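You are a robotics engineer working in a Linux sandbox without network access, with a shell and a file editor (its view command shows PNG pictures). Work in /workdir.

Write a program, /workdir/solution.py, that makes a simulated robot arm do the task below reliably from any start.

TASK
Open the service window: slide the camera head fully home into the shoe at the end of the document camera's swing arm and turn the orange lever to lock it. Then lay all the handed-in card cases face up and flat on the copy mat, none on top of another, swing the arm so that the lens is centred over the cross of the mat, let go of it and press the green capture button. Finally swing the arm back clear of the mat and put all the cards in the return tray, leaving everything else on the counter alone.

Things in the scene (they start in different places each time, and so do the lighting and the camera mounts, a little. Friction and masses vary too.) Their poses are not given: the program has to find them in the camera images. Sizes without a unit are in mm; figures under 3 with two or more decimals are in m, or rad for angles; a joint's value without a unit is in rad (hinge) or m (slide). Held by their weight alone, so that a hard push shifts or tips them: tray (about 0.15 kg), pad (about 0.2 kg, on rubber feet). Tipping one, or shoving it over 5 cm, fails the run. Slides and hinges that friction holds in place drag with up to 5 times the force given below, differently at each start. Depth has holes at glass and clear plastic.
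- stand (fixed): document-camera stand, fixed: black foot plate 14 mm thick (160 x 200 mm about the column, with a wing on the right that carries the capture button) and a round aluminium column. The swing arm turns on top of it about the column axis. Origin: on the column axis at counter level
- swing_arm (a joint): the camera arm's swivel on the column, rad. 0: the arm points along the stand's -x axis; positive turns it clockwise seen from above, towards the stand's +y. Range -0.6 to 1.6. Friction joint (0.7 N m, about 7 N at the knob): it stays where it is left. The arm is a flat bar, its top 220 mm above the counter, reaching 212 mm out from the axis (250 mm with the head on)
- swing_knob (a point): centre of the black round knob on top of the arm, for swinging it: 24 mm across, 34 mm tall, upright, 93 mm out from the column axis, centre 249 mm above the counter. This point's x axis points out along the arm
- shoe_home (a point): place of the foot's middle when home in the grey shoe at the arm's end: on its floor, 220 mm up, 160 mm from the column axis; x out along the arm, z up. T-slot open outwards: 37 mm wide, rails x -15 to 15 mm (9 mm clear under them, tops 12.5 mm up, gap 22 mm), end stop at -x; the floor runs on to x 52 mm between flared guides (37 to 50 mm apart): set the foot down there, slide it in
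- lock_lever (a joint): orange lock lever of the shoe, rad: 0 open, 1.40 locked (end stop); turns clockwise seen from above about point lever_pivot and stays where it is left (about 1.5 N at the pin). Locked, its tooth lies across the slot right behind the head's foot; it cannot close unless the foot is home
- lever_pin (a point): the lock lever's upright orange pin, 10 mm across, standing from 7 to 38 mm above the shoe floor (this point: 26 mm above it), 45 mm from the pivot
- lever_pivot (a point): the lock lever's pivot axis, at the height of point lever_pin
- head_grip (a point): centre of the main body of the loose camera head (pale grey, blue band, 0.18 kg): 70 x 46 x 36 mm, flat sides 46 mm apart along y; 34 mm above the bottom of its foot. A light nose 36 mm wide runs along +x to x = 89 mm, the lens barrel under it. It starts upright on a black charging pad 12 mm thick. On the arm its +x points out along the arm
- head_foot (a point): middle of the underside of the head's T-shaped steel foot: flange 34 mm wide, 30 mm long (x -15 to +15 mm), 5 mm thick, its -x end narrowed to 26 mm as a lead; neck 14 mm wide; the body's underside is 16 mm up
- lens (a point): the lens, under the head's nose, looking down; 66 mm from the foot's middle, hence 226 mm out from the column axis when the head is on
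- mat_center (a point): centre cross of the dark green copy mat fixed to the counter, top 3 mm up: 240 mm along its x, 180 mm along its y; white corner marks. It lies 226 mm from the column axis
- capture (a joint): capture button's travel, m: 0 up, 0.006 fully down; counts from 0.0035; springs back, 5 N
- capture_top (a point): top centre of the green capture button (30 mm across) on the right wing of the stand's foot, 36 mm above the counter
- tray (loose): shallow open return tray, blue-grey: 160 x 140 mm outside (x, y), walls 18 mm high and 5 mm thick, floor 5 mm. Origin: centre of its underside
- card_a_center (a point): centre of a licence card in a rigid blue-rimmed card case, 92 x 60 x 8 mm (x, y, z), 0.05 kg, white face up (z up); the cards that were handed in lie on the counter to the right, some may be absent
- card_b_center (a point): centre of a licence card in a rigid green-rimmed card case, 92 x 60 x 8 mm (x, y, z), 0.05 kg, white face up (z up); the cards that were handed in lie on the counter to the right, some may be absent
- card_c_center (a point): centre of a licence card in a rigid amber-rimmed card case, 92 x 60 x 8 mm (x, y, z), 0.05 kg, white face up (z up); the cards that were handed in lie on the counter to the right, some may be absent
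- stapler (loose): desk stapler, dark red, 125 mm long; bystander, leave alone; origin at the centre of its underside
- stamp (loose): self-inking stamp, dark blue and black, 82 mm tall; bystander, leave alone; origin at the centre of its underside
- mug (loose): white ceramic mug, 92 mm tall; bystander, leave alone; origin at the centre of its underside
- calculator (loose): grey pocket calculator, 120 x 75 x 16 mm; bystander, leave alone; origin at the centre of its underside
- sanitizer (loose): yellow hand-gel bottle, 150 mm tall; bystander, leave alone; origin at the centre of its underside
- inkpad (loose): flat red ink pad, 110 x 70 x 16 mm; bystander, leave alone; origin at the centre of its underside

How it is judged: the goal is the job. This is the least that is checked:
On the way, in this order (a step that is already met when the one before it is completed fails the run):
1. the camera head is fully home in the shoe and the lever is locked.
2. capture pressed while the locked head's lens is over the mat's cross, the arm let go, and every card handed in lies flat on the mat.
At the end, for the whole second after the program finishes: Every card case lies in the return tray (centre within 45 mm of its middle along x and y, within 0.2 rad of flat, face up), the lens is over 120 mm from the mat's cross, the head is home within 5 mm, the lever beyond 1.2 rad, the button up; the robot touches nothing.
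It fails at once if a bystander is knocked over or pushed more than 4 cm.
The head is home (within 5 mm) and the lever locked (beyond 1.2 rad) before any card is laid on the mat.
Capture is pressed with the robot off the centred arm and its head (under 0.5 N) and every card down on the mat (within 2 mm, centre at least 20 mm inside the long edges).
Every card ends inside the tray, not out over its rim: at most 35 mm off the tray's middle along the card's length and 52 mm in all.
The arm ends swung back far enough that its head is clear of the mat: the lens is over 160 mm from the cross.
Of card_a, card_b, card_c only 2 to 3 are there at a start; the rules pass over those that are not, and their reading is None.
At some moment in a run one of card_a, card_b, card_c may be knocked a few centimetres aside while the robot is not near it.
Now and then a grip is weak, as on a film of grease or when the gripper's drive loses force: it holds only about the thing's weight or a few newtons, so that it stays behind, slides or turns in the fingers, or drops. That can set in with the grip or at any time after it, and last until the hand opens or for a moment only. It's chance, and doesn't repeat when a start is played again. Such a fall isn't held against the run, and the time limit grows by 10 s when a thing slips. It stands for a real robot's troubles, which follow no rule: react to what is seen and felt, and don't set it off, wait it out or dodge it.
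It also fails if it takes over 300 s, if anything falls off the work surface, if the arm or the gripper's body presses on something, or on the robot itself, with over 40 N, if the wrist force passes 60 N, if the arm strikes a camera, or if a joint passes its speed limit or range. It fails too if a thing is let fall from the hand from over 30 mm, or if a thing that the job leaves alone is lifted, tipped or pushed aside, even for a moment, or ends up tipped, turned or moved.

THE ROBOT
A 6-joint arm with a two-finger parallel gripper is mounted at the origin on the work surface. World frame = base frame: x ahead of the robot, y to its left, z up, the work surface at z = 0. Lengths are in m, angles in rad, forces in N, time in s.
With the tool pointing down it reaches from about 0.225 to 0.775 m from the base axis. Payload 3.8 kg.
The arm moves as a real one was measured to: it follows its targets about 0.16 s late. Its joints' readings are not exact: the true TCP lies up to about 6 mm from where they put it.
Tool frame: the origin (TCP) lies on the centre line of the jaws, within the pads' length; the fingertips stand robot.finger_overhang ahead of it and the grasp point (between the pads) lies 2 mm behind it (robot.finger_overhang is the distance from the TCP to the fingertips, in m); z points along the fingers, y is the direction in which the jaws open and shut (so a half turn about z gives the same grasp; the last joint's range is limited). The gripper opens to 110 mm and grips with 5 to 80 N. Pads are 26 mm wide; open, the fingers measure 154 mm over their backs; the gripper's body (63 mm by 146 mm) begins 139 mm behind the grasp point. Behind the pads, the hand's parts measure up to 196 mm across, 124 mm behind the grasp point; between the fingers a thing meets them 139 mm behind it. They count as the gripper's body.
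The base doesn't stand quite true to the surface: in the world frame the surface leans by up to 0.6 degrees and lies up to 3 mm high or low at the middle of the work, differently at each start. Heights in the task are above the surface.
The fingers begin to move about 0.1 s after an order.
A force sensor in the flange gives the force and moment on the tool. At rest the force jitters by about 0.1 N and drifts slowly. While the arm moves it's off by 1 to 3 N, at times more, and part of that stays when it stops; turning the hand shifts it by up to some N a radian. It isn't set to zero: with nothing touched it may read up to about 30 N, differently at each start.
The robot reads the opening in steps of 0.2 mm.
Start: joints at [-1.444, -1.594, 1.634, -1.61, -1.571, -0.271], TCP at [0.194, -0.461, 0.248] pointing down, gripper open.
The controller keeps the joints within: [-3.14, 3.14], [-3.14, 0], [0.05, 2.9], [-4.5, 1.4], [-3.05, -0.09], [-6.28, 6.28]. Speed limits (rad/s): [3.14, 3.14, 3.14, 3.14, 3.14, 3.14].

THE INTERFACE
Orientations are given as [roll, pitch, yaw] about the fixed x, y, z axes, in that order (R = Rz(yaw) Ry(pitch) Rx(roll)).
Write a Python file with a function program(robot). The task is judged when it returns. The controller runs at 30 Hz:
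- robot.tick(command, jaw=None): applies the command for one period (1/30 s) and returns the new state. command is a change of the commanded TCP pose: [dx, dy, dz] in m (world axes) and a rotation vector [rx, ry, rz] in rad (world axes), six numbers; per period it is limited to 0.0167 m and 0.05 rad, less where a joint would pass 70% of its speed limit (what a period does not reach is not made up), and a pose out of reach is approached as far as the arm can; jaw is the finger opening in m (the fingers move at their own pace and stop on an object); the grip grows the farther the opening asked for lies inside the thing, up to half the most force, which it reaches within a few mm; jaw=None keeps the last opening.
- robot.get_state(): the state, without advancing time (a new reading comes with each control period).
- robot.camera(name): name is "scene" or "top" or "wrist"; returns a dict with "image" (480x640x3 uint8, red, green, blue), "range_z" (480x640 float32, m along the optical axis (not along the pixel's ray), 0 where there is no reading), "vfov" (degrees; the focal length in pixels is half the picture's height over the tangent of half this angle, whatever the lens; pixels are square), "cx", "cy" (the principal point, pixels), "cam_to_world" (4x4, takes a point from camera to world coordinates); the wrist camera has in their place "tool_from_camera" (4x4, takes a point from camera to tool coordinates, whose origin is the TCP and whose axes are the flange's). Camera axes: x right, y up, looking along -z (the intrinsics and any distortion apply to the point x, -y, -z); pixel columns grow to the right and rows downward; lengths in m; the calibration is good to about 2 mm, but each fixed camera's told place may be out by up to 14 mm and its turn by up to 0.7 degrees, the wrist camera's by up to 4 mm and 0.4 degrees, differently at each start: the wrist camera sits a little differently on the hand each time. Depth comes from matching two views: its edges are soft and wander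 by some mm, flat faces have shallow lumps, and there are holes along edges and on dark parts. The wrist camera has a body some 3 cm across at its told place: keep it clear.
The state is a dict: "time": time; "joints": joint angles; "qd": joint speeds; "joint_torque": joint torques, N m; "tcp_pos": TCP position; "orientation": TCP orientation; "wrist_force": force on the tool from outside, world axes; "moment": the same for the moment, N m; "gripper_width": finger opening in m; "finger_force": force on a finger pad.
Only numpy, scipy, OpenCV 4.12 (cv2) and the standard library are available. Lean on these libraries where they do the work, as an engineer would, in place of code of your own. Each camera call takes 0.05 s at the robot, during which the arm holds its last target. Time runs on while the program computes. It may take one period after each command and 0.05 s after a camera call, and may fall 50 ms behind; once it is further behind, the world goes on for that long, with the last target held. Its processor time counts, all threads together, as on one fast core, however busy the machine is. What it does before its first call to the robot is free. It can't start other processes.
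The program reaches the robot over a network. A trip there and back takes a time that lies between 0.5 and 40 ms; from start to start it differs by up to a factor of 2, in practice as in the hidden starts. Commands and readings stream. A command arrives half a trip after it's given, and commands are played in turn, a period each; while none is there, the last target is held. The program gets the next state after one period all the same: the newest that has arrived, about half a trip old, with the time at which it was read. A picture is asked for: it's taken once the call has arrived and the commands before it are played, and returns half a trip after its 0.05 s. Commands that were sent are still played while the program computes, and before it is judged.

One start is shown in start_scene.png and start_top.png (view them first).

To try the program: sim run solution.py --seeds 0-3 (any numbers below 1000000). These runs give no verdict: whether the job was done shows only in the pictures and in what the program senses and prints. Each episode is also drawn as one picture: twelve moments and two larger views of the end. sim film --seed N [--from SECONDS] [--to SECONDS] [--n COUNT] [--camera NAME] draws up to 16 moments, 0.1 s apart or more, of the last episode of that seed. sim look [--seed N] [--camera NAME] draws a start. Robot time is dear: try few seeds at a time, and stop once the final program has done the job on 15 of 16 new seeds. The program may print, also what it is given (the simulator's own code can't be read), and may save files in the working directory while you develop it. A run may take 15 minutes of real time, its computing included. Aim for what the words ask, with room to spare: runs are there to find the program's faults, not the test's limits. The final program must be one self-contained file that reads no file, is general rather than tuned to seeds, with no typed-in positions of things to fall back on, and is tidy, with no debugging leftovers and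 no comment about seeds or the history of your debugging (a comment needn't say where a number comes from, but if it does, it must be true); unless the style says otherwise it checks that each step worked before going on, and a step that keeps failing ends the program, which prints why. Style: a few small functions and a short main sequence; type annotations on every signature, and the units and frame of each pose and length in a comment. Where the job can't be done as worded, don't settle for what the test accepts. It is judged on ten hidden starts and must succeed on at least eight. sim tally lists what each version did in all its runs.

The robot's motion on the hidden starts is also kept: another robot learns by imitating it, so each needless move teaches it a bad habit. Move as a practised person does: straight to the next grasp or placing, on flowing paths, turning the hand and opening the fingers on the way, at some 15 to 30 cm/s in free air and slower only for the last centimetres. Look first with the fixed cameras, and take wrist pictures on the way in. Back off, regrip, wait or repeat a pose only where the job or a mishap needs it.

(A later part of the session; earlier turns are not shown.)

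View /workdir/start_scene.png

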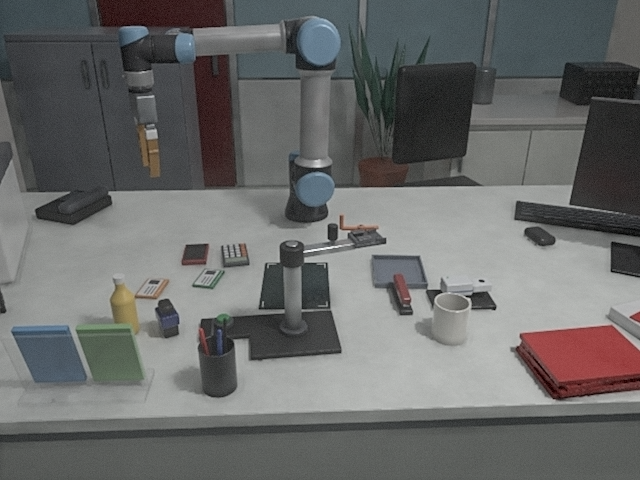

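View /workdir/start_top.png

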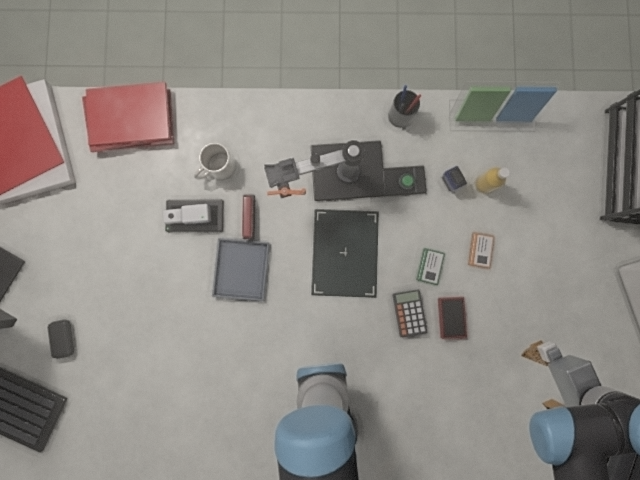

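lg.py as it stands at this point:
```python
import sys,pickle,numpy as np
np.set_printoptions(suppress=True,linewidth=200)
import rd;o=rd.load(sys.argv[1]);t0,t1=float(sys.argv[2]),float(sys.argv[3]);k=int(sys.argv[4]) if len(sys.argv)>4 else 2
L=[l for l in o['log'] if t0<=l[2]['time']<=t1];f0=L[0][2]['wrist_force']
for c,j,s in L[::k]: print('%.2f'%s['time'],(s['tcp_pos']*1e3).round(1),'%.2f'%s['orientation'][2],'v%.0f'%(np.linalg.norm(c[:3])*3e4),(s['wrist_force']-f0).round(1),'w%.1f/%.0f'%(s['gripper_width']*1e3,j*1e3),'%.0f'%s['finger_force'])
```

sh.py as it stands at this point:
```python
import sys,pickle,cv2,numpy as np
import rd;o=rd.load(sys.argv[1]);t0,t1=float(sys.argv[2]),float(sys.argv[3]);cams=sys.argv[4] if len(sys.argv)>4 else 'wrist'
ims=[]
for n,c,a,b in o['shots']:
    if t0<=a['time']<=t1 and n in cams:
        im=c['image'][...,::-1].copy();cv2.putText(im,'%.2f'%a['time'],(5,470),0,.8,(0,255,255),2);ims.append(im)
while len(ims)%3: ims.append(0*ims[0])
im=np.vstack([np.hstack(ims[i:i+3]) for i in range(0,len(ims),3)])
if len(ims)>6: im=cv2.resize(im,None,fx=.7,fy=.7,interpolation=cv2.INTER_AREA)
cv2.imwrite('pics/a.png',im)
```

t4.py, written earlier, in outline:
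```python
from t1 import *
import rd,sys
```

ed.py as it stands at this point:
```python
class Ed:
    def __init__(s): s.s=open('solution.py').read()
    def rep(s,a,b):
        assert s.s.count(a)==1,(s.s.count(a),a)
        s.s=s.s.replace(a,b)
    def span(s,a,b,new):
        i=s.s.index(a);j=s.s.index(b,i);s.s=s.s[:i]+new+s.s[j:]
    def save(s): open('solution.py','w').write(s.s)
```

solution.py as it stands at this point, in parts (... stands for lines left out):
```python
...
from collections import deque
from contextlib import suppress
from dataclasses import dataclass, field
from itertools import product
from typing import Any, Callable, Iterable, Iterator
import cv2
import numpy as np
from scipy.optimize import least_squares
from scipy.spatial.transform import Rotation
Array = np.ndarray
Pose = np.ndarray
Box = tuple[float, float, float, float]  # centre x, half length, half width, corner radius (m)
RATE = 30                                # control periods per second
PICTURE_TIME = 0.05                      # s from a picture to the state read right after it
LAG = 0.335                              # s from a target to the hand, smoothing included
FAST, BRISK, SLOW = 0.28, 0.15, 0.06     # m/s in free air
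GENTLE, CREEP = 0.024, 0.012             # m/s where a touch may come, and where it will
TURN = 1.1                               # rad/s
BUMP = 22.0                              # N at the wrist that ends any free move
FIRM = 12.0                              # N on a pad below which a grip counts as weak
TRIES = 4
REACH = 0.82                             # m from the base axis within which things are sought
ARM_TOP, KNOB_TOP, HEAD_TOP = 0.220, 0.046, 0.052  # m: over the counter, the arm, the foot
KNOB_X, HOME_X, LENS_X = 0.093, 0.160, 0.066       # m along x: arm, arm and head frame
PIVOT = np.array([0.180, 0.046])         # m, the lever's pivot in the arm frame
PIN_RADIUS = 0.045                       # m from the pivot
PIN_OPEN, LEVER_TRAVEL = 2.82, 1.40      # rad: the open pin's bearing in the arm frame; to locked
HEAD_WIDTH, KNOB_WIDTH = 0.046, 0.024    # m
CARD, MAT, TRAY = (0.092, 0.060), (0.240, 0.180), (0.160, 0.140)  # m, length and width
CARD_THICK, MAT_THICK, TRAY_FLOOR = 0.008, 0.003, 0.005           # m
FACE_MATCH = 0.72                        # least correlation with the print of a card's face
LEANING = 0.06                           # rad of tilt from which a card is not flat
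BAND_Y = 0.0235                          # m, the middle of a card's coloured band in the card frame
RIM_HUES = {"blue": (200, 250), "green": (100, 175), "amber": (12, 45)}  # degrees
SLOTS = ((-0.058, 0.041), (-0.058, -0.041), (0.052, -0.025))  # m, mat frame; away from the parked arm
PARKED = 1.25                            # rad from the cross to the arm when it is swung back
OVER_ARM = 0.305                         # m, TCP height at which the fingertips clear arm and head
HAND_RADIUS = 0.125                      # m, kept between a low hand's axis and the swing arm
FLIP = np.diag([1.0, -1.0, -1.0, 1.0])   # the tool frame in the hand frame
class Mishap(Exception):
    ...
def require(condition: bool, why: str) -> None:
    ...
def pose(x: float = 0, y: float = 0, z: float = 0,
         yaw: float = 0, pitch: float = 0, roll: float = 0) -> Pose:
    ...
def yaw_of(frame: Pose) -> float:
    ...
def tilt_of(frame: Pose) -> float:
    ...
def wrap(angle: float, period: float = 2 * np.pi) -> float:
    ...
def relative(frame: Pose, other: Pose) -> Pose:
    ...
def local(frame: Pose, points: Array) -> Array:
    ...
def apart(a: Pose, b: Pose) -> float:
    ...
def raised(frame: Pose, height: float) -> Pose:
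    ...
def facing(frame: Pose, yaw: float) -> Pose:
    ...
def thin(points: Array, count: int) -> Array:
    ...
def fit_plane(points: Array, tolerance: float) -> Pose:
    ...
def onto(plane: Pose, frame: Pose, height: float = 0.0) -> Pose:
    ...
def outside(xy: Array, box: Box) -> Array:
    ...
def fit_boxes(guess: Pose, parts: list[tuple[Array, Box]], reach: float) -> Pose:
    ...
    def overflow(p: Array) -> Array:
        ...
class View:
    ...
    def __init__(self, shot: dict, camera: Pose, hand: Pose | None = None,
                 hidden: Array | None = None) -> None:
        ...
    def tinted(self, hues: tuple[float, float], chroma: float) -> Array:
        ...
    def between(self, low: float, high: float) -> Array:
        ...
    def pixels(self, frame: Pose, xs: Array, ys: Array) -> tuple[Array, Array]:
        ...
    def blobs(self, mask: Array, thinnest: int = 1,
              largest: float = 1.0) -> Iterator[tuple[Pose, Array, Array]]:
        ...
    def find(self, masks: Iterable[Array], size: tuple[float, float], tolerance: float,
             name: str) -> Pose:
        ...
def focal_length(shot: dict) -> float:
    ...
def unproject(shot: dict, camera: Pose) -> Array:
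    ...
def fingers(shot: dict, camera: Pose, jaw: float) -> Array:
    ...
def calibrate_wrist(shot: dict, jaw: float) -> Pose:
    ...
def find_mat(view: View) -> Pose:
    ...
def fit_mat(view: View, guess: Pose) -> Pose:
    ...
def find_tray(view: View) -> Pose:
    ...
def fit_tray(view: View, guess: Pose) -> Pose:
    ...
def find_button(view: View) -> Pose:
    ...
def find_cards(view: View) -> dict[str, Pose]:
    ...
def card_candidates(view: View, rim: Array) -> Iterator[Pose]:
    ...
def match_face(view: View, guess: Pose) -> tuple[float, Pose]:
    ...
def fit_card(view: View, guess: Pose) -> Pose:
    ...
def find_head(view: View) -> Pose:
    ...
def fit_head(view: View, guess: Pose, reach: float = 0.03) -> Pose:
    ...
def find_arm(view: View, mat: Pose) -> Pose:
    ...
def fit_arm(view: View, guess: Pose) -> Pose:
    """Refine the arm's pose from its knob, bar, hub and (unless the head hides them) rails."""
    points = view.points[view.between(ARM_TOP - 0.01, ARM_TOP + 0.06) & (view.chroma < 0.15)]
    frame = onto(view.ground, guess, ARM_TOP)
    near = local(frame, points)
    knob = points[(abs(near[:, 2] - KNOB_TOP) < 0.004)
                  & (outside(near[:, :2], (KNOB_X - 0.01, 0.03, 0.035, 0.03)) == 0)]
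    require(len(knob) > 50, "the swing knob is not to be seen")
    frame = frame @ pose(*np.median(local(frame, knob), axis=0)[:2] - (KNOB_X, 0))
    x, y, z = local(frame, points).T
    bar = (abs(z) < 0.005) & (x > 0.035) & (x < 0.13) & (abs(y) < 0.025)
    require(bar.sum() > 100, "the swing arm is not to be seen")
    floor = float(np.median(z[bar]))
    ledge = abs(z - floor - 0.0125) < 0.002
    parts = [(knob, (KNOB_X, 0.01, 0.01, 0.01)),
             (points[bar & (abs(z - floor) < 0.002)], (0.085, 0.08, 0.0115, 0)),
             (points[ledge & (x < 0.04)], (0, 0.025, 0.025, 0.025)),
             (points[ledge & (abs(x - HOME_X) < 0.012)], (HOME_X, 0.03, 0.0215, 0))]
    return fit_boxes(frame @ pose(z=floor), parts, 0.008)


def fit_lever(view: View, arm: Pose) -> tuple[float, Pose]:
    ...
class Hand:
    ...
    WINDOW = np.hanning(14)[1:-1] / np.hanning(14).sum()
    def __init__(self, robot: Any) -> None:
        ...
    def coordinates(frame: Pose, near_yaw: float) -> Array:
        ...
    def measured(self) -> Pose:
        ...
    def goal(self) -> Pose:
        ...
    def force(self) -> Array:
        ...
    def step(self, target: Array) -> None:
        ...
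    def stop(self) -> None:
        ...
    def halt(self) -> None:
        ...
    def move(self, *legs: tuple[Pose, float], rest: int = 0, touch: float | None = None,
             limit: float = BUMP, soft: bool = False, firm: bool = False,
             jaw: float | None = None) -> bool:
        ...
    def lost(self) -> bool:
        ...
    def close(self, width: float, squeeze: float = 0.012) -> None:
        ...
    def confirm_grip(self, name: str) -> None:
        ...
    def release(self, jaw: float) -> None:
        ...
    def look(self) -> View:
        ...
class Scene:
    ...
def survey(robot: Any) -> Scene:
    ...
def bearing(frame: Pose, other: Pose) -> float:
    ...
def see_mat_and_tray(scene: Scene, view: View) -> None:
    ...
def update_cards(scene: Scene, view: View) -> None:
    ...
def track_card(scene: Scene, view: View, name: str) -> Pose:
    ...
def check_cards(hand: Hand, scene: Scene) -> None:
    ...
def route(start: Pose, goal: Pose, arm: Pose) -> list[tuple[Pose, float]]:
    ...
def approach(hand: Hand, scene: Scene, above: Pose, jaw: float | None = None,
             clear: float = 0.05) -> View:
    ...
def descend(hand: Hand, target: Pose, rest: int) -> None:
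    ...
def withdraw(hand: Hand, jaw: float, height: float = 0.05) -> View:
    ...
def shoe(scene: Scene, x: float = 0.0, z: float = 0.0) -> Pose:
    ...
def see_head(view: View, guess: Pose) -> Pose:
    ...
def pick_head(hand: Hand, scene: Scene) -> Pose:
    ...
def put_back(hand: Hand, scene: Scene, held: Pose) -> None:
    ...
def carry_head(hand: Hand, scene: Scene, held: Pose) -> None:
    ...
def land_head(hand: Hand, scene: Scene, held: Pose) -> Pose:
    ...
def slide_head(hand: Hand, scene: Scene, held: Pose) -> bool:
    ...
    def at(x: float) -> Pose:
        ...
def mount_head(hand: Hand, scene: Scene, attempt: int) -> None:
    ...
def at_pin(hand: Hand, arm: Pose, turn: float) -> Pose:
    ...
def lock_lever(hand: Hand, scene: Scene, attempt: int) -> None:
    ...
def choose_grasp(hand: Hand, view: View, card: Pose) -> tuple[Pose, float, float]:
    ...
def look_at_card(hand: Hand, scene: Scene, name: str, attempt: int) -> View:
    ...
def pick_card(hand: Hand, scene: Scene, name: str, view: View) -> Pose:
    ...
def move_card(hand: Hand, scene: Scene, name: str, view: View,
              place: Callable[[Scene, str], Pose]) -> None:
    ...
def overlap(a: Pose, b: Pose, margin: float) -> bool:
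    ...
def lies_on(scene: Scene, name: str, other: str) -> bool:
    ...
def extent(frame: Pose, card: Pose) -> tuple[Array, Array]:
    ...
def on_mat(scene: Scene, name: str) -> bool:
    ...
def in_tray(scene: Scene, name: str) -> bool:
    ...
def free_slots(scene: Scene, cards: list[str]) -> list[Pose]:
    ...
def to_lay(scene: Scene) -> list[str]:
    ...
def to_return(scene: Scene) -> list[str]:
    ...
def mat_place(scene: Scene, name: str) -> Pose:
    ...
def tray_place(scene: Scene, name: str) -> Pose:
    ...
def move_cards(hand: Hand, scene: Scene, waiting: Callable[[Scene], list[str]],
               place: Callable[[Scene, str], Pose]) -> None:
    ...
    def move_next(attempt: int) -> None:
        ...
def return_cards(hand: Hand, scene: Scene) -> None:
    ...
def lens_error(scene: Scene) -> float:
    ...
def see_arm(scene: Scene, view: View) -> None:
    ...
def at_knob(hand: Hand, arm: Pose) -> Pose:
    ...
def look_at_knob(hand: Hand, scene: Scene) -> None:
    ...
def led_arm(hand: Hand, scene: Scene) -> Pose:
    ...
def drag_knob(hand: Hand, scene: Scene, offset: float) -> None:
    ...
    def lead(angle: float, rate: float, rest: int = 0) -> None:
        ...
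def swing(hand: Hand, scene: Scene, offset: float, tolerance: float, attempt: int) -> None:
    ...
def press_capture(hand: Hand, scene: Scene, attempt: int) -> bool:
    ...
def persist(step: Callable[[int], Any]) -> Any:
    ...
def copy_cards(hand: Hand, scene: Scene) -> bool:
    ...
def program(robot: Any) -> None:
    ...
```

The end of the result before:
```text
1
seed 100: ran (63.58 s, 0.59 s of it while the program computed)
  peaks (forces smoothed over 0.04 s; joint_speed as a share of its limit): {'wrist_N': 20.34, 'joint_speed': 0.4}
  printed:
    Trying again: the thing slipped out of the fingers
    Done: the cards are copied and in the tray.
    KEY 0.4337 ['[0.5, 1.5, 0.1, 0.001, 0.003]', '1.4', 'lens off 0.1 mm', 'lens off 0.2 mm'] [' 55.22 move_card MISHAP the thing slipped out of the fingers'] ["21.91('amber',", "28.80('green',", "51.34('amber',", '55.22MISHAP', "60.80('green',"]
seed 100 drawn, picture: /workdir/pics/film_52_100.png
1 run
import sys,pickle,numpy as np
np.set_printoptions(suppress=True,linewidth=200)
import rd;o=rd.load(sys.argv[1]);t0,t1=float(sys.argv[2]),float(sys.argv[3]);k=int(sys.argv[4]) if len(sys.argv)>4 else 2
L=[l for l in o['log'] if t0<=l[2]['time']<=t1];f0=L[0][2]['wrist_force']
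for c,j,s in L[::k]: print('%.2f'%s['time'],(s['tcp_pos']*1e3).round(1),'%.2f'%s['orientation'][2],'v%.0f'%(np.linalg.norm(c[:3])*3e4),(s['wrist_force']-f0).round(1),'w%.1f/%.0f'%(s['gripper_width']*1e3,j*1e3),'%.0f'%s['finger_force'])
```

```bash
cd /workdir && sed -n '1,9p;36,70p' runs/0.4337.txt | cut -c1-200; python3 lg.py 0.4337 8.0 11.2 2;  python3 lg.py 0.4337 53.4 55.4 1; sim film --seed 100 --from 53.5 --to 56.5 --n 16 --camera wrist; cp pics/$(ls -t pics | head -1) pics/b.png
```

View /workdir/pics/b.png

```text
  0.14 find_cards ('top', {'green': [455.0, -430.8, 7.7, -0.129, 0.002], 'amber': [577.9, -301.9, 7.4, -0.158, 0.002]})
  0.19 find_button [653.9, -198.4, 29.5, 1.549, 0.002]
  4.08 fit_head [572.7, 404.9, 13.2, 1.756, 0.01]
  6.91 carry_head 
  7.45 fit_arm [715.9, -23.3, 220.4, 1.742, 0.002]
  7.45 fit_head [667.0, 194.4, 256.9, 1.734, 0.011]
  8.45 land_head [-4.0, 0.1, -37.4, -0.003, 0.011]
 10.38 slide_head (True, [-5.0, 0.0, 1.2, 0.0, 0.0])
 11.20 fit_arm [715.3, -16.7, 220.2, 1.736, 0.001]
 36.20 find_cards ('wrist', {})
 36.20 swing lens off 0.1 mm
 37.75 find_button [662.6, -174.9, 37.3, 0.062, 0.0]
 37.83 find_cards ('top', {'green': [431.7, -61.4, 7.8, 0.164, 0.0], 'amber': [428.2, 17.4, 7.8, 0.009, 0.0]})
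 39.27 find_cards ('top', {'green': [432.6, -63.7, 7.5, 0.038, 0.002], 'amber': [428.8, 18.1, 7.6, 0.041, 0.002]})
 39.27 press_capture True
 41.19 fit_arm [716.1, -19.0, 220.3, -3.111, 0.002]
 41.19 fit_head [555.9, -23.5, 220.5, -3.117, 0.003]
 41.24 find_cards ('wrist', {})
 44.83 fit_arm [715.0, -17.2, 220.2, 1.917, 0.002]
 44.83 fit_head [659.7, 133.8, 220.5, 1.931, 0.009]
 44.88 find_cards ('wrist', {'green': [432.6, -61.9, 11.0, 0.011, 0.011], 'amber': [429.0, 19.7, 11.1, 0.042, 0.005]})
 44.88 swing lens off 0.2 mm
 46.96 find_cards ('wrist', {'amber': [429.9, 15.7, 14.6, 0.026, 0.009]})
 46.96 look_at_card amber
 46.96 choose_grasp ([-0.0, -0.0, 10.4, -0.0, 0.0], (0.06, 0.076))
 48.06 find_cards ('top', {})
 50.01 track_card ('green', [432.1, -66.8, 13.8, 0.03, 0.002])
 51.29 find_cards ('top', {'green': [432.1, -64.0, 7.9, 0.033, 0.002]})
 51.34 move_card ('amber', [425.0, 276.8, 15.8, 0.187, 0.005])
 53.33 find_cards ('wrist', {'green': [432.6, -66.2, 12.8, 0.034, 0.008]})
 53.33 look_at_card green
 53.33 choose_grasp ([0.0, 0.0, 10.4, 0.0, 0.0], (0.06, 0.076))
 54.37 find_cards ('top', {'amber': [427.5, 278.2, 7.7, 0.183, 0.001]})
 55.22 find_cards ('top', {'amber': [426.6, 278.1, 7.9, 0.186, 0.001]})
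 55.22 move_card MISHAP the thing slipped out of the fingers
 55.93 find_cards ('wrist', {'green': [432.2, -63.5, 12.3, 0.032, 0.008]})
 55.93 look_at_card green
 55.93 choose_grasp ([0.0, 0.0, 10.4, 0.0, 0.0], (0.06, 0.076))
 57.22 find_cards ('top', {'amber': [428.0, 278.6, 7.9, 0.205, 0.002]})
 59.43 track_card ('amber', [425.0, 276.8, 15.8, 0.187, 0.005])
 60.80 find_cards ('top', {})
 60.80 move_card ('green', [424.9, 276.8, 23.7, 0.187, 0.005])
 61.75 find_cards ('wrist', {'green': [425.4, 276.9, 22.9, 0.194, 0.011]})
8.02 [677.6 176.7 278. ] 1.74 v33 [0. 0. 0.] w43.9/34 40
8.08 [679.3 175.7 274.5] 1.74 v24 [-0.5 -0.9 -0.5] w43.9/34 40
8.15 [680.5 175.  271.7] 1.74 v23 [-0.2 -0.6 -0.3] w43.9/34 40
8.22 [681.2 174.7 269.4] 1.74 v23 [ 0.4 -0.5  0.1] w43.9/34 40
8.28 [681.5 174.5 267.6] 1.75 v23 [ 0.2 -0.7  0.2] w43.9/34 40
8.35 [681.7 174.4 265.9] 1.75 v22 [-0.  -0.8 -0.4] w43.9/34 40
8.42 [681.7 174.4 264.4] 1.75 v18 [ 0.2  0.2 -0.4] w43.9/34 40
8.48 [681.8 174.4 262.9] 1.75 v11 [ 0.1 -0.1 -0.2] w43.9/34 40
8.55 [681.8 174.4 261.6] 1.75 v7 [-0.4 -0.4  0. ] w43.9/34 40
8.62 [681.8 174.3 260.5] 1.75 v15 [-0.1 -0.  -0. ] w43.9/34 40
8.68 [681.8 174.2 259.8] 1.75 v28 [0.  0.2 0.2] w43.9/34 40
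8.75 [681.9 173.6 259.4] 1.75 v38 [ 0.4 -0.1 -0.4] w43.9/34 40
8.82 [682.1 172.5 259.2] 1.75 v43 [ 0.1 -0.2 -0.7] w43.9/34 40
8.88 [682.4 170.7 259.1] 1.75 v43 [-0.8 -0.2  0. ] w43.9/34 40
8.95 [682.8 168.4 259.1] 1.75 v43 [-0.3  0.5  0.4] w43.9/34 40
9.02 [683.2 165.8 259. ] 1.75 v43 [-0.2  0.2  0.5] w43.9/34 40
9.08 [683.7 163.1 259. ] 1.75 v43 [-0.6  0.1  0.2] w43.9/34 40
9.15 [684.2 160.3 259. ] 1.75 v43 [-1.2 -0.1 -0.5] w43.9/34 40
9.22 [684.7 157.5 259. ] 1.75 v43 [ 0.2 -0.6 -0. ] w43.9/34 40
9.28 [685.2 154.7 259. ] 1.75 v42 [ 0.  -0.1 -0.7] w43.9/34 40
9.35 [685.7 151.9 259. ] 1.75 v36 [ 0.2  0.1 -1.1] w43.9/34 40
9.42 [686.2 149.1 259. ] 1.75 v27 [-0.1  0.2  0.1] w43.9/34 40
9.48 [686.6 146.5 259. ] 1.75 v18 [-0.1 -0.1 -0.1] w43.9/34 40
9.55 [687.  144.3 259. ] 1.75 v13 [ 0.3 -0.1 -0.8] w43.9/34 40
9.62 [687.3 142.5 259. ] 1.75 v12 [-0.1 -0.3 -0.4] w43.9/34 40
9.68 [687.5 141.5 259. ] 1.75 v12 [-0.8  1.7 -0.5] w43.9/34 40
9.75 [687.7 140.5 259. ] 1.75 v12 [-0.5  2.5  1.3] w43.9/34 40
9.82 [687.8 139.7 259.2] 1.75 v12 [-0.9  2.9  2.4] w43.9/34 40
9.88 [688.  138.9 259.3] 1.75 v12 [-1.2  2.8  2.8] w43.9/34 40
9.95 [688.1 138.1 259.4] 1.75 v12 [-1.5  3.2  3.6] w43.9/34 40
10.02 [688.3 137.4 259.4] 1.75 v12 [-1.   2.7  3.4] w43.9/34 40
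10.08 [688.4 136.6 259.4] 1.75 v10 [-1.3  2.8  3.3] w43.9/34 40
10.15 [688.6 135.8 259.4] 1.75 v8 [-1.3  3.7  2.3] w43.9/34 40
10.22 [688.6 135.3 259.3] 1.75 v4 [-1.3  4.9  1.7] w43.9/34 40
10.28 [688.7 134.8 259.3] 1.75 v1 [-0.9  5.   1.3] w43.9/34 40
10.35 [688.8 134.3 259.2] 1.75 v0 [-1.2  5.1  1.3] w43.9/34 40
10.42 [688.8 134.1 259.2] 1.75 v0 [-1.2  5.3  1.7] w43.9/62 40
10.48 [688.9 133.9 259.2] 1.75 v0 [-1.   4.5  1.6] w43.9/62 40
10.55 [688.9 133.6 259.2] 1.75 v0 [-0.4  0.2  1.5] w48.7/62 0
10.62 [689.  133.1 259.2] 1.75 v5 [-0.3  0.3  1.7] w58.8/62 0
10.68 [689.  133.  259.2] 1.75 v27 [-0.5  0.3  1.6] w61.2/62 0
10.75 [688.9 133.  259.4] 1.75 v64 [-0.7  0.1  1.2] w61.8/62 0
10.82 [688.9 133.  260.3] 1.75 v100 [-0.2 -0.2  0.9] w62.0/62 0
10.88 [688.9 133.  262.8] 1.75 v116 [-0.2  0.6  0.6] w62.0/62 0
10.95 [688.9 133.  267.2] 1.75 v105 [-0.5  0.1  1.1] w62.0/62 0
11.02 [689.  133.  273.3] 1.75 v84 [-0.6 -0.   1.3] w62.0/62 0
11.08 [689.1 133.  279.9] 1.75 v68 [-0.3 -0.1  1.4] w62.0/62 0
53.42 [447.  -64.8 100. ] 0.03 v64 [0. 0. 0.] w76.0/76 0
53.46 [447.1 -65.4  99.2] 0.03 v73 [-0.1  0.1  0.6] w76.0/76 0
53.49 [447.1 -65.8  98.1] 0.03 v85 [ 0.2 -0.1  0.4] w76.0/76 0
53.52 [447.1 -65.9  96.7] 0.03 v98 [ 0.5 -0.2  0.4] w76.0/76 0
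53.56 [447.  -66.1  95.1] 0.03 v112 [ 0.7 -0.8  0.6] w76.0/76 0
53.59 [446.9 -66.2  93.1] 0.03 v124 [ 0.6 -0.5  0.9] w76.0/76 0
53.62 [446.6 -66.3  90.8] 0.03 v133 [ 0.7  0.  -0.1] w76.0/76 0
53.66 [446.2 -66.3  88.1] 0.03 v140 [ 1.  -0.1  0.6] w76.0/76 0
53.69 [445.6 -66.4  85.1] 0.03 v143 [ 0.6 -0.2  0.1] w76.0/76 0
53.73 [444.8 -66.4  81.7] 0.03 v143 [ 0.9 -0.1  0.2] w76.0/76 0
53.76 [443.9 -66.4  78. ] 0.03 v140 [-0.5 -0.1  1.2] w76.0/76 0
53.79 [442.9 -66.4  74. ] 0.03 v134 [ 0.4 -0.6  0.8] w76.0/76 0
53.83 [441.8 -66.4  69.8] 0.03 v124 [ 0.  -0.2  1. ] w76.0/76 0
53.86 [440.6 -66.4  65.5] 0.03 v112 [-0.1  0.4 -0.4] w76.0/76 0
53.89 [439.5 -66.4  61.2] 0.03 v99 [-0.2 -0.7  0.4] w76.0/76 0
53.92 [438.3 -66.3  57. ] 0.03 v86 [ 1.1 -0.3 -0.5] w76.0/76 0
53.96 [437.2 -66.3  52.9] 0.03 v74 [ 0.7 -1.2 -0.4] w76.0/76 0
53.99 [436.2 -66.3  49. ] 0.03 v65 [ 1.5 -1.  -0.2] w76.0/76 0
54.02 [435.3 -66.3  45.4] 0.03 v57 [ 0.9 -1.5 -1.6] w76.0/76 0
54.06 [434.6 -66.3  42.1] 0.03 v51 [ 1.3 -1.1 -1. ] w76.0/76 0
54.09 [434.  -66.2  39.1] 0.03 v44 [ 0.9 -0.5 -1. ] w76.0/76 0
54.12 [433.6 -66.2  36.4] 0.03 v37 [ 1.1  0.2 -0.6] w76.0/76 0
54.16 [433.3 -66.2  34. ] 0.03 v28 [ 0.1 -0.3  0.2] w76.0/76 0
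54.19 [433.1 -66.2  31.9] 0.03 v20 [ 0.2 -0.2 -0.4] w76.0/76 0
54.23 [432.9 -66.2  30. ] 0.03 v12 [-0.2  0.1 -0.3] w76.0/76 0
54.26 [432.8 -66.2  28.4] 0.03 v6 [ 0.3  0.7 -0.5] w76.0/76 0
54.29 [432.8 -66.2  27.1] 0.03 v2 [ 0.7  0.1 -1. ] w76.0/56 0
54.40 [432.6 -66.2  24.4] 0.03 v0 [ 0.2 -0.5 -0.5] w75.4/56 0
54.43 [432.7 -66.2  24. ] 0.03 v0 [ 0.1 -0.8  0.1] w69.2/56 0
54.47 [432.7 -66.2  23.7] 0.03 v0 [ 0.1 -0.5  0.2] w62.6/56 0
54.50 [432.7 -66.2  23.6] 0.03 v0 [-0.  -1.1  0.6] w59.2/56 3
54.53 [432.7 -66.2  23.5] 0.03 v0 [-0.5 -0.5  2. ] w57.7/56 10
54.57 [432.7 -66.2  23.4] 0.03 v0 [-0.3 -0.4  3.2] w57.1/56 15
54.60 [432.8 -66.3  23.4] 0.03 v1 [-0.8 -0.4  3.4] w56.6/56 17
54.63 [432.8 -66.3  23.4] 0.03 v6 [-0.7  0.   3.6] w56.6/56 18
54.67 [432.8 -66.3  23.4] 0.03 v16 [ 0.1 -0.4  1.2] w56.5/56 18
54.70 [432.8 -66.2  23.3] 0.03 v31 [ 0.3 -0.5  1.1] w57.5/56 9
54.73 [432.8 -66.2  23.4] 0.03 v51 [ 0.2 -0.7  0.7] w59.1/56 3
54.77 [432.7 -66.2  23.5] 0.03 v73 [-0.1 -0.8 -0. ] w59.4/56 2
54.80 [432.6 -66.2  23.9] 0.03 v96 [ 0.3 -0.7 -0.5] w59.4/56 2
54.83 [432.6 -66.2  24.6] 0.03 v115 [ 0.3 -0.9 -0.6] w59.2/56 2
54.87 [432.5 -66.2  25.7] 0.03 v131 [ 0.4 -0.9 -0.9] w59.1/56 2
54.90 [432.5 -66.1  27.4] 0.03 v141 [ 0.6 -0.3 -1.1] w58.6/56 2
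54.93 [432.5 -66.2  29.7] 0.03 v145 [ 0.5 -0.6 -1.5] w57.4/56 0
54.97 [432.5 -66.2  32.5] 0.03 v146 [-0.2 -0.9 -1.6] w56.8/56 0
55.00 [432.6 -66.2  35.9] 0.03 v141 [-0.1 -0.7 -0.8] w56.3/74 0
55.03 [432.6 -66.2  39.7] 0.03 v133 [ 0.4 -0.6 -0.9] w56.2/74 0
55.07 [432.7 -66.1  43.8] 0.03 v120 [-0.6 -0.5 -1.2] w56.2/74 0
55.10 [432.7 -66.1  48.1] 0.03 v104 [ 0.4 -0.5 -1. ] w56.0/74 0
55.13 [432.8 -65.9  52.5] 0.03 v86 [ 0.1 -1.2 -1.1] w60.9/74 0
55.25 [433.  -63.8  66. ] 0.04 v68 [-0.3 -0.4  0.7] w72.8/74 0
55.28 [433.  -63.2  68.4] 0.04 v51 [-0.3  0.4  0.4] w73.4/74 0
55.32 [432.9 -62.7  70.3] 0.04 v39 [ 0.8 -0.5 -0.4] w73.7/74 0
55.35 [432.8 -62.   71.8] 0.04 v38 [ 0.7 -0.7 -1. ] w73.9/74 0
55.38 [432.8 -61.2  73.1] 0.04 v56 [-0.7 -0.4 -1. ] w73.9/74 0
picture: /workdir/pics/part_4_100.png
```

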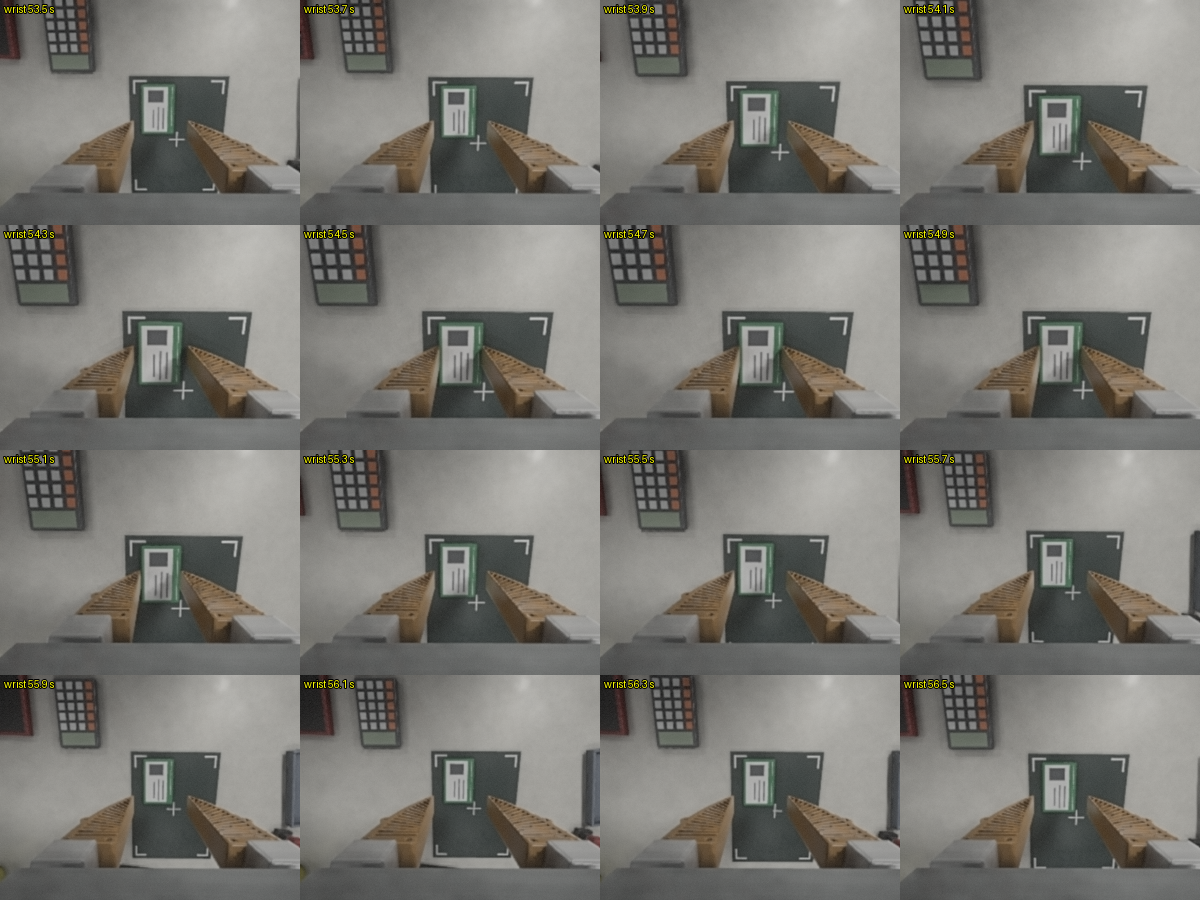

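```bash
cd /workdir && for f in runs/*.txt; do echo $f; head -16 $f | grep -E "fit_arm|slide_head|mount_head|lock_lever|fit_head" | cut -c1-100; done; python3 sh.py 0.4337 7 15.5 wrist
```

View /workdir/pics/a.png

```text
runs/0.3837.txt
  4.06 fit_head [586.1, 361.7, 18.5, 1.507, 0.02]
  7.28 fit_arm [705.7, 7.4, 222.7, 1.767, 0.017]
  7.28 fit_head [656.0, 231.4, 257.7, 1.765, 0.008]
 10.18 slide_head (True, [-5.0, 0.0, 1.2, 0.0, 0.0])
 11.00 fit_arm [705.2, 6.2, 223.0, 1.753, 0.016]
 11.00 fit_head [670.9, 183.7, 225.4, 1.751, 0.023]
 11.00 mount_head MISHAP the head is not home in the shoe
 11.69 fit_head [670.0, 185.8, 226.0, 1.775, 0.015]
 12.34 fit_head [669.6, 186.0, 224.8, 1.762, 0.011]
 15.07 slide_head (True, [-2.1, 0.1, 1.0, -0.0, 0.0])
 15.90 fit_arm [705.3, 6.4, 223.7, 1.754, 0.016]
 15.90 fit_head [676.3, 161.7, 225.7, 1.767, 0.012]
runs/0.3966.txt
  4.14 fit_head [591.8, 363.2, 11.0, 1.712, 0.005]
  7.43 fit_arm [684.3, -23.1, 219.6, 1.681, 0.004]
  7.43 fit_head [637.5, 205.5, 257.1, 1.693, 0.012]
 10.43 slide_head (True, [-2.8, 0.1, 1.0, 0.0, 0.0])
 11.26 fit_arm [684.7, -23.2, 219.6, 1.672, 0.004]
 11.26 fit_head [666.8, 133.6, 219.5, 1.679, 0.005]
 11.26 mount_head [-2.1, 2.0, 0.0, 0.007, 0.002]
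 15.03 lock_lever 1.38
runs/0.4059.txt
  4.26 fit_head [592.9, 405.4, 14.3, 1.299, 0.01]
  7.61 fit_arm [699.3, -7.2, 224.0, 1.906, 0.016]
  7.61 fit_head [629.9, 221.1, 257.4, 1.852, 0.008]
 10.61 slide_head (True, [-3.4, -0.1, 1.0, 0.0, 0.0])
 11.39 fit_arm [697.4, -7.8, 225.0, 1.88, 0.016]
 11.39 fit_head [648.0, 141.8, 224.2, 1.884, 0.016]
 11.39 mount_head [-2.4, 1.6, 0.1, 0.005, 0.001]
 15.14 lock_lever 1.38
runs/0.4094.txt
  4.17 fit_head [594.0, 394.2, 17.7, 1.474, 0.011]
  6.45 fit_head [599.5, 364.4, 146.9, 1.538, 0.008]
  8.48 mount_head MISHAP the grip went weak
  9.43 fit_head [593.8, 393.9, 18.0, 1.491, 0.013]
  9.98 fit_head [593.5, 395.1, 17.4, 1.488, 0.013]
 13.27 fit_arm [713.6, -0.6, 221.8, 1.953, 0.012]
 13.27 fit_head [627.1, 211.0, 256.5, 1.92, 0.005]
 16.17 slide_head (True, [-5.0, 0.0, 1.2, 0.0, 0.0])
 16.94 fit_arm [712.5, -1.1, 221.8, 1.935, 0.012]
 16.94 fit_head [655.6, 145.6, 222.8, 1.919, 0.012]
runs/0.4113.txt
  4.22 fit_head [588.0, 384.3, 11.8, 1.439, 0.018]
  7.61 fit_arm [693.0, -43.8, 219.3, 1.918, 0.01]
  7.61 fit_head [617.8, 193.9, 258.6, 1.894, 0.007]
 10.81 slide_head (True, [-5.0, 0.0, 1.2, 0.0, 0.0])
 11.58 fit_arm [692.6, -46.7, 219.7, 1.902, 0.01]
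 11.58 fit_head [639.9, 102.5, 220.1, 1.916, 0.003]
 11.63 mount_head [-1.8, 1.3, 0.2, 0.014, 0.012]
 15.39 lock_lever 1.36
runs/0.4124.txt
  4.06 fit_head [570.9, 370.5, 13.2, 1.451, 0.017]
  5.75 fit_head [570.9, 370.0, 13.3, 1.441, 0.014]
  6.12 mount_head MISHAP the grip went weak
  7.08 fit_head [571.0, 370.3, 13.2, 1.443, 0.021]
  7.61 fit_head [571.0, 371.1, 12.8, 1.457, 0.013]
 10.97 fit_arm [683.2, -48.0, 220.3, 1.839, 0.02]
 10.97 fit_head [617.5, 162.0, 251.5, 1.853, 0.017]
 13.54 slide_head (True, [-0.9, 0.0, 1.0, -0.0, 0.0])
 14.37 fit_arm [683.2, -46.0, 220.4, 1.841, 0.02]
 14.37 fit_head [641.1, 106.5, 221.0, 1.838, 0.022]
runs/0.4235.txt
  4.17 fit_head [580.8, 382.0, 12.4, 1.167, 0.019]
  7.58 fit_arm [718.1, -40.4, 221.7, 2.048, 0.005]
  7.58 fit_head [625.5, 167.3, 257.2, 2.014, 0.018]
 10.47 slide_head (True, [-3.5, -0.0, 1.0, 0.0, 0.0])
 11.26 fit_arm [717.3, -41.3, 222.0, 2.034, 0.006]
 11.26 fit_head [645.9, 99.5, 221.1, 2.044, 0.007]
 11.26 mount_head [-2.2, 0.9, -0.1, 0.01, 0.001]
 14.97 lock_lever 1.42
runs/0.4337.txt
  4.08 fit_head [572.7, 404.9, 13.2, 1.756, 0.01]
  7.45 fit_arm [715.9, -23.3, 220.4, 1.742, 0.002]
  7.45 fit_head [667.0, 194.4, 256.9, 1.734, 0.011]
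 10.38 slide_head (True, [-5.0, 0.0, 1.2, 0.0, 0.0])
 11.20 fit_arm [715.3, -16.7, 220.2, 1.736, 0.001]
 11.20 fit_head [687.4, 141.4, 220.4, 1.738, 0.004]
 11.20 mount_head [0.5, 1.5, 0.1, 0.001, 0.003]
 14.95 lock_lever 1.4
runs/0.4421.txt
  3.99 fit_head [576.8, 358.5, 16.5, 1.093, 0.005]
  7.27 fit_arm [703.7, -37.0, 222.4, 1.807, 0.007]
  7.27 fit_head [635.6, 179.3, 257.8, 1.854, 0.003]
 10.23 slide_head (True, [-5.0, -0.0, 1.2, -0.0, 0.0])
 11.02 fit_arm [704.9, -37.3, 223.2, 1.809, 0.006]
 11.02 fit_head [666.3, 118.7, 224.2, 1.816, 0.009]
 11.02 mount_head [0.7, 0.7, 0.1, 0.007, 0.003]
 14.77 lock_lever 1.42
runs/0.4456.txt
  4.22 fit_head [593.0, 399.3, 16.7, 1.517, 0.014]
  7.54 fit_arm [721.9, -47.3, 221.7, 1.833, 0.007]
  7.54 fit_head [657.1, 178.0, 258.2, 1.81, 0.003]
 10.51 slide_head (True, [-3.6, 0.0, 1.1, 0.0, 0.0])
 11.32 fit_arm [721.4, -48.3, 221.6, 1.824, 0.007]
 11.32 fit_head [681.6, 104.2, 222.6, 1.825, 0.008]
 11.32 mount_head [-2.3, 0.4, 0.1, 0.001, 0.001]
 15.08 lock_lever 1.38
```

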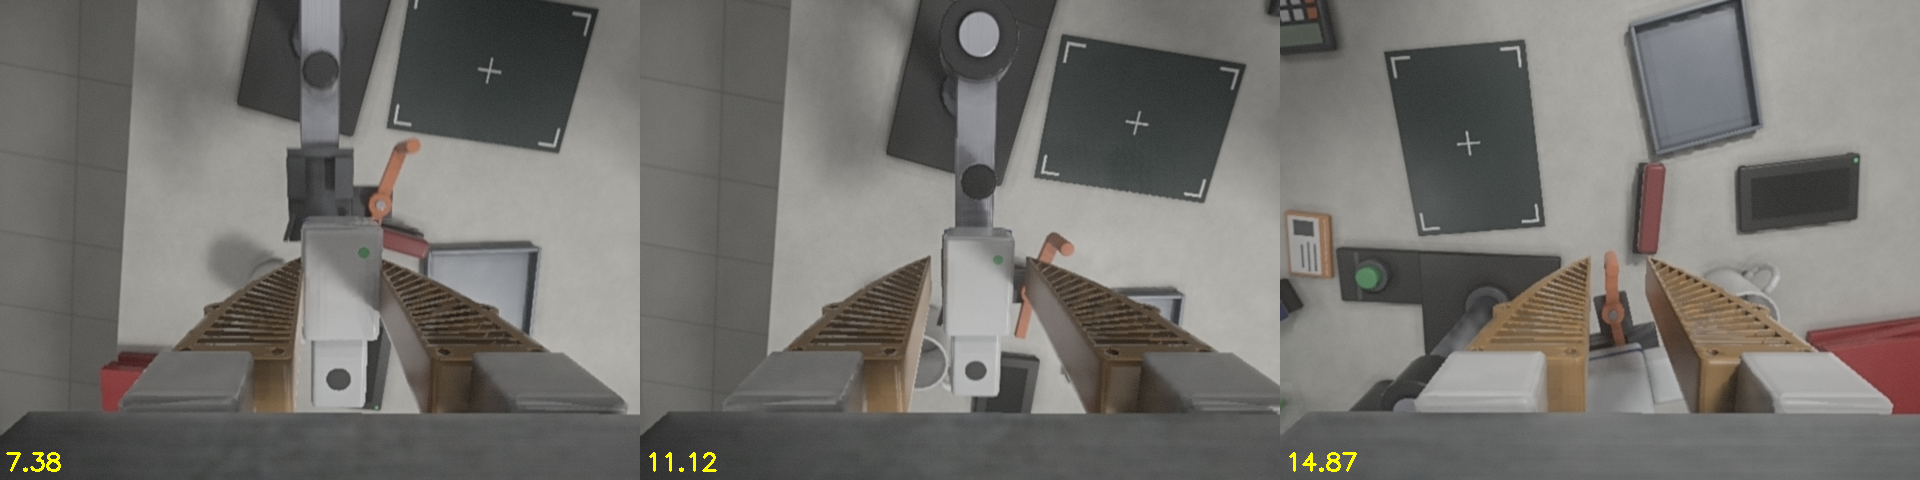

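```bash
cd /workdir && cat > t10.py <<'E'
from t4 import *
import re,glob,os
ims=[]
for k in ('0.4337','0.4113','0.4421','0.4456'):
    txt=open(f'runs/{k}.txt').read();P=lambda a:S.pose(*np.array(a[:3])/1e3,a[3])
    A=[(float(a),P(eval(b))) for a,b in re.findall(r'([\d.]+) fit_arm (\[.*\])',txt)][:2]
    V=[]
    for t,v,c in views(k):
        if t>12: break
        if v.close: V.append((t,v))
    for t,F in A:
        v=[x for x in V if x[0]<t][-1][1];F=S.onto(v.ground,F,.22)
        p=S.local(F,v.points[v.between(.2,.3)]);im=np.zeros((280,900,3),np.uint8)
        u=((p[:,0]+.035)*3500).astype(int);w=((.04-p[:,1])*3500).astype(int);ok=(u>=0)&(u<899)&(w>=0)&(w<279)
        col=cv2.applyColorMap(np.clip((p[:,2]+.01)/.07*255,0,255).astype(np.uint8)[:,None],cv2.COLORMAP_JET)[:,0]
        for a in(0,1):
            for b in (0,1): im[w[ok]+a,u[ok]+b]=col[ok]
        q=lambda x,y:(int((x+.035)*3500),int((.04-y)*3500))
        cv2.circle(im,q(.093,0),42,(255,255,255));cv2.circle(im,q(0,0),int(.025*3500),(255,255,255));cv2.rectangle(im,q(.145,.0215),q(.175,-.0215),(255,255,255))
        cv2.putText(im,f'{k} {t}',(5,270),0,.6,(255,255,255));ims.append(im)
cv2.imwrite('pics/a.png',np.vstack([np.hstack(ims[i:i+2]) for i in range(0,8,2)]))
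E
python3 t10.py
```

View /workdir/pics/a.png

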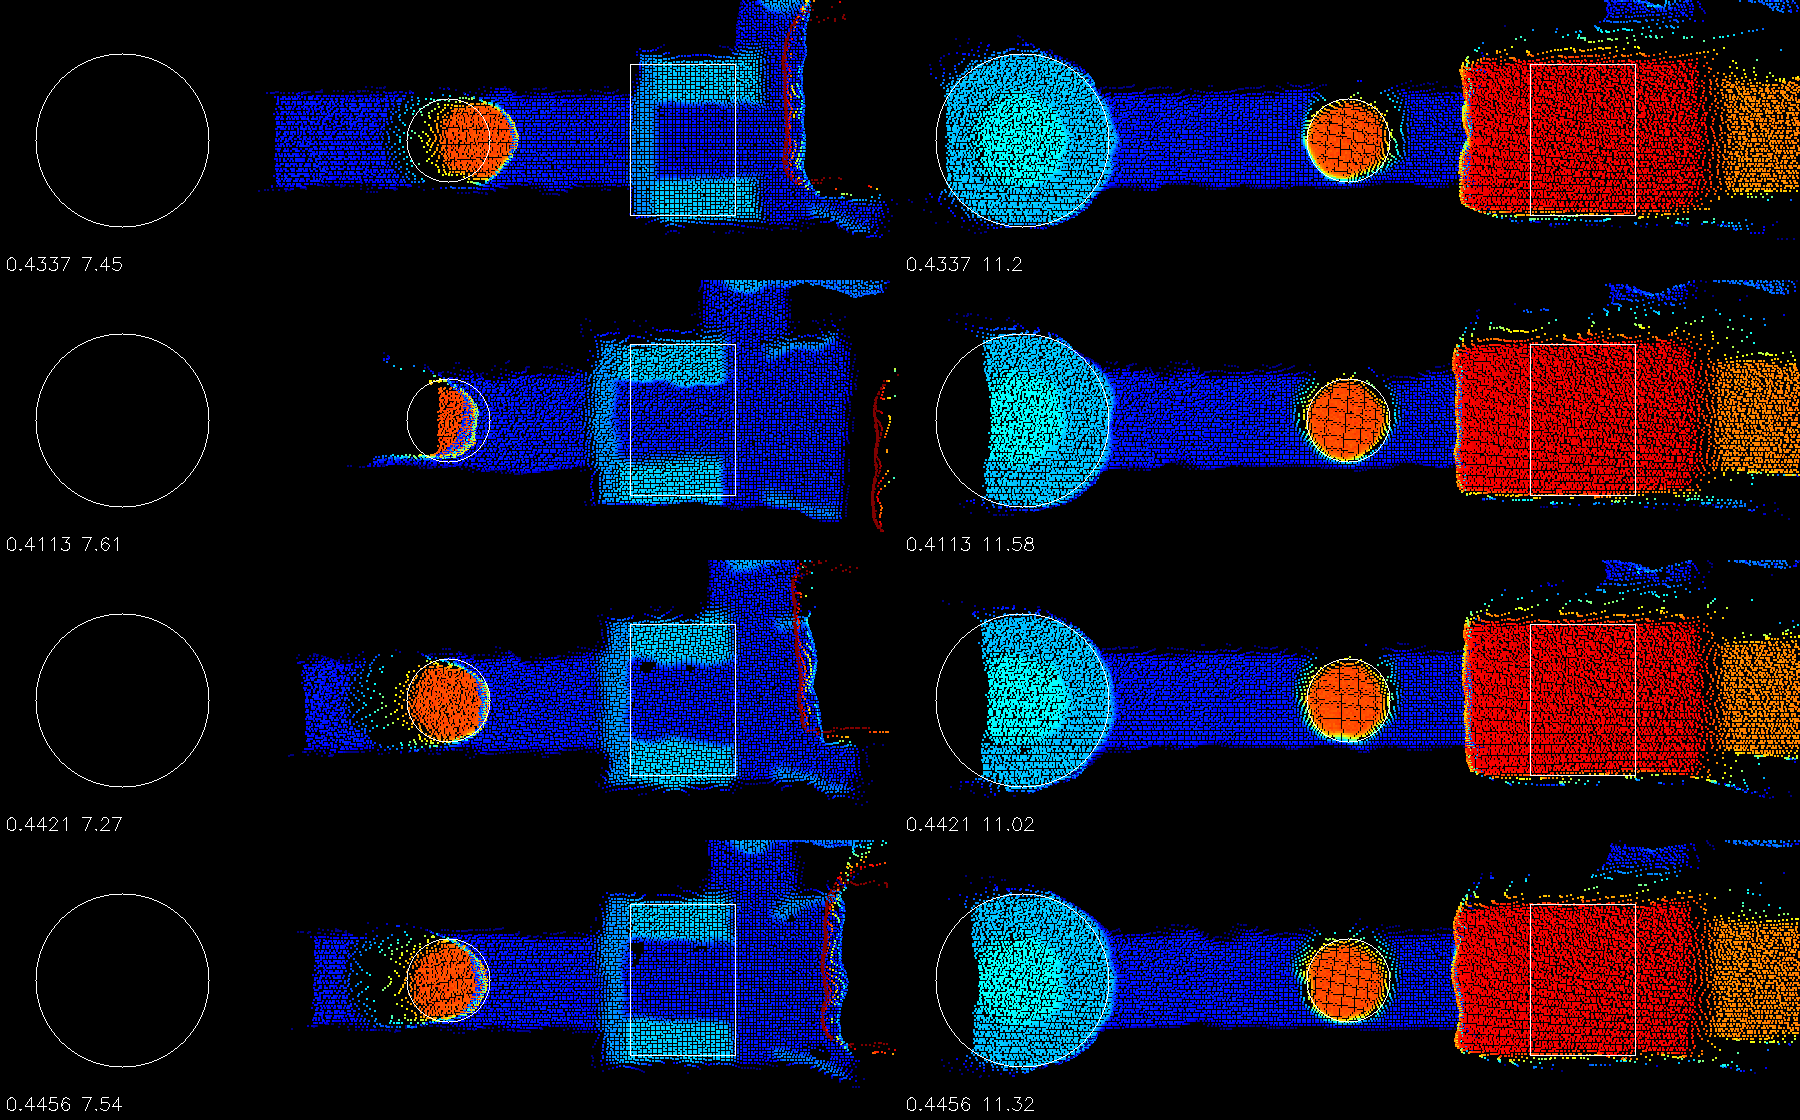

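```bash
cd /workdir && cp solution.py sol_v18.py && python3 - <<'E'
from ed import Ed
e=Ed()
e.span('''    near = local(frame, points)
    knob = points[''','    x, y, z = local(frame, points).T\n    bar','''    level = points[abs(local(frame, points)[:, 2] - KNOB_TOP) < 0.004]
    for _ in range(2):  # a rough guess takes in only a part of the knob
        knob = level[outside(local(frame, level)[:, :2], (KNOB_X - 0.01, 0.03, 0.035, 0.03)) == 0]
        require(len(knob) > 50, "the swing knob is not to be seen")
        frame = frame @ pose(*np.median(local(frame, knob), axis=0)[:2] - (KNOB_X, 0))
''')
e.rep("(points[ledge & (abs(x - HOME_X) < 0.012)], (HOME_X, 0.03, 0.0215, 0))]","(points[ledge & (x > 0.133)], (HOME_X - 0.003, 0.017, 0.0215, 0))]")
e.save()
E
cat > t11.py <<'E'
from t4 import *
import re,glob,os,sol_v18 as O
for fn in sorted(glob.glob('runs/*.txt')):
    k=os.path.basename(fn)[:-4]
    txt=open(fn).read();P=lambda a:S.pose(*np.array(a[:3])/1e3,a[3])
    A=[(float(a),P(eval(b))) for a,b in re.findall(r'([\d.]+) fit_arm (\[.*\])',txt)]
    H=P(eval(re.findall(r'fit_head (\[.*\])',txt)[0]))
    sc=S.survey(R(rd.load(k)['shots'][1][1]))
    V=[(t,v) for t,v,c in views(k) if v.close]
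    at=lambda t:[x for x in V if x[0]<t][-1][1]
    ref=S.shoe(S.Scene(0,0,0,A[1][1],0,0,0));g=lambda a:(S.relative(ref,a@S.pose(.16))[:2,3]*1e3).round(1)
    sh=S.pose(*(H-sc.head)[:2,3])
    print(k,'top',g(sc.arm),'shifted',g(sh@sc.arm),'old',g(O.fit_arm(at(A[0][0]),sc.arm)),'new',g(S.fit_arm(at(A[0][0]),sc.arm)),g(S.fit_arm(at(A[0][0]),sh@sc.arm)),
      'later new-old',[(S.relative(O.fit_arm(at(t),F),S.fit_arm(at(t),F)@S.pose(.16))[:2,3]*1e3-(160,0)).round(1).tolist() for t,F in A[1:5]])
E
python3 t11.py
```

```text
0.3837 top [-6.5  5.2] shifted [-2.1  1.9] old [1.2 1.1] new [1.2 1.1] [1.2 1.1] later new-old [[-0.0, 0.0], [0.0, -0.2]]
0.3966 top [-5.3 21.2] shifted [-5.9  9. ] old [0.2 1.9] new [0.4 1.8] [0.4 1.8] later new-old [[0.0, -0.1], [0.0, 0.1], [0.0, 0.0], [0.0, 0.2]]
0.4059 top [ 1.7 -3.3] shifted [-0.3  4.2] old [-0.2  1.8] new [-0.2  1.8] [-0.2  1.8] later new-old [[0.0, -0.3], [-0.0, 0.1], [-0.0, 0.1], [-0.1, 0.4]]
0.4094 top [-6.6  3.7] shifted [-1.5  6.9] old [0.  1.4] new [0.  1.3] [0.  1.3] later new-old [[0.0, -0.1]]
0.4113 top [17.1 -7. ] shifted [1.5 1.5] old [2.8 0.8] new [2.2 0.7] [2.2 0.7] later new-old [[0.0, -0.0], [-0.0, -0.0], [-0.0, 0.4], [0.1, 0.7]]
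0.4124 top [-16.8   6.4] shifted [-5.1  5. ] old [-1.9 -0.2] new [ 0.3 -0. ] [ 0.3 -0. ] later new-old [[-0.0, -0.6]]
0.4235 top [-9.7 -8.6] shifted [-4.9  9. ] old [0.4 0.8] new [0.8 0.8] [0.8 0.8] later new-old [[0.0, -0.2], [-0.0, 0.3], [-0.0, -0.1], [-0.0, 0.2]]
0.4337 top [-21.9  12.1] shifted [-2.8  4.1] old [-6.6  1.5] new [1.8 1.7] [1.8 1.7] later new-old [[-0.0, -0.0], [0.0, 0.6], [0.1, 0.5], [-0.0, 0.2]]
0.4421 top [-9.9 12.1] shifted [-6.7  3.3] old [0.5 0.3] new [1.1 0.4] [1.1 0.4] later new-old [[-0.0, -0.2]]
0.4456 top [-1.7  5.7] shifted [-2.6  7.3] old [0.8 0.6] new [0.8 0.5] [0.8 0.5] later new-old [[0.0, -0.1], [-0.0, 0.2], [0.0, 0.2], [0.0, 0.1]]
```

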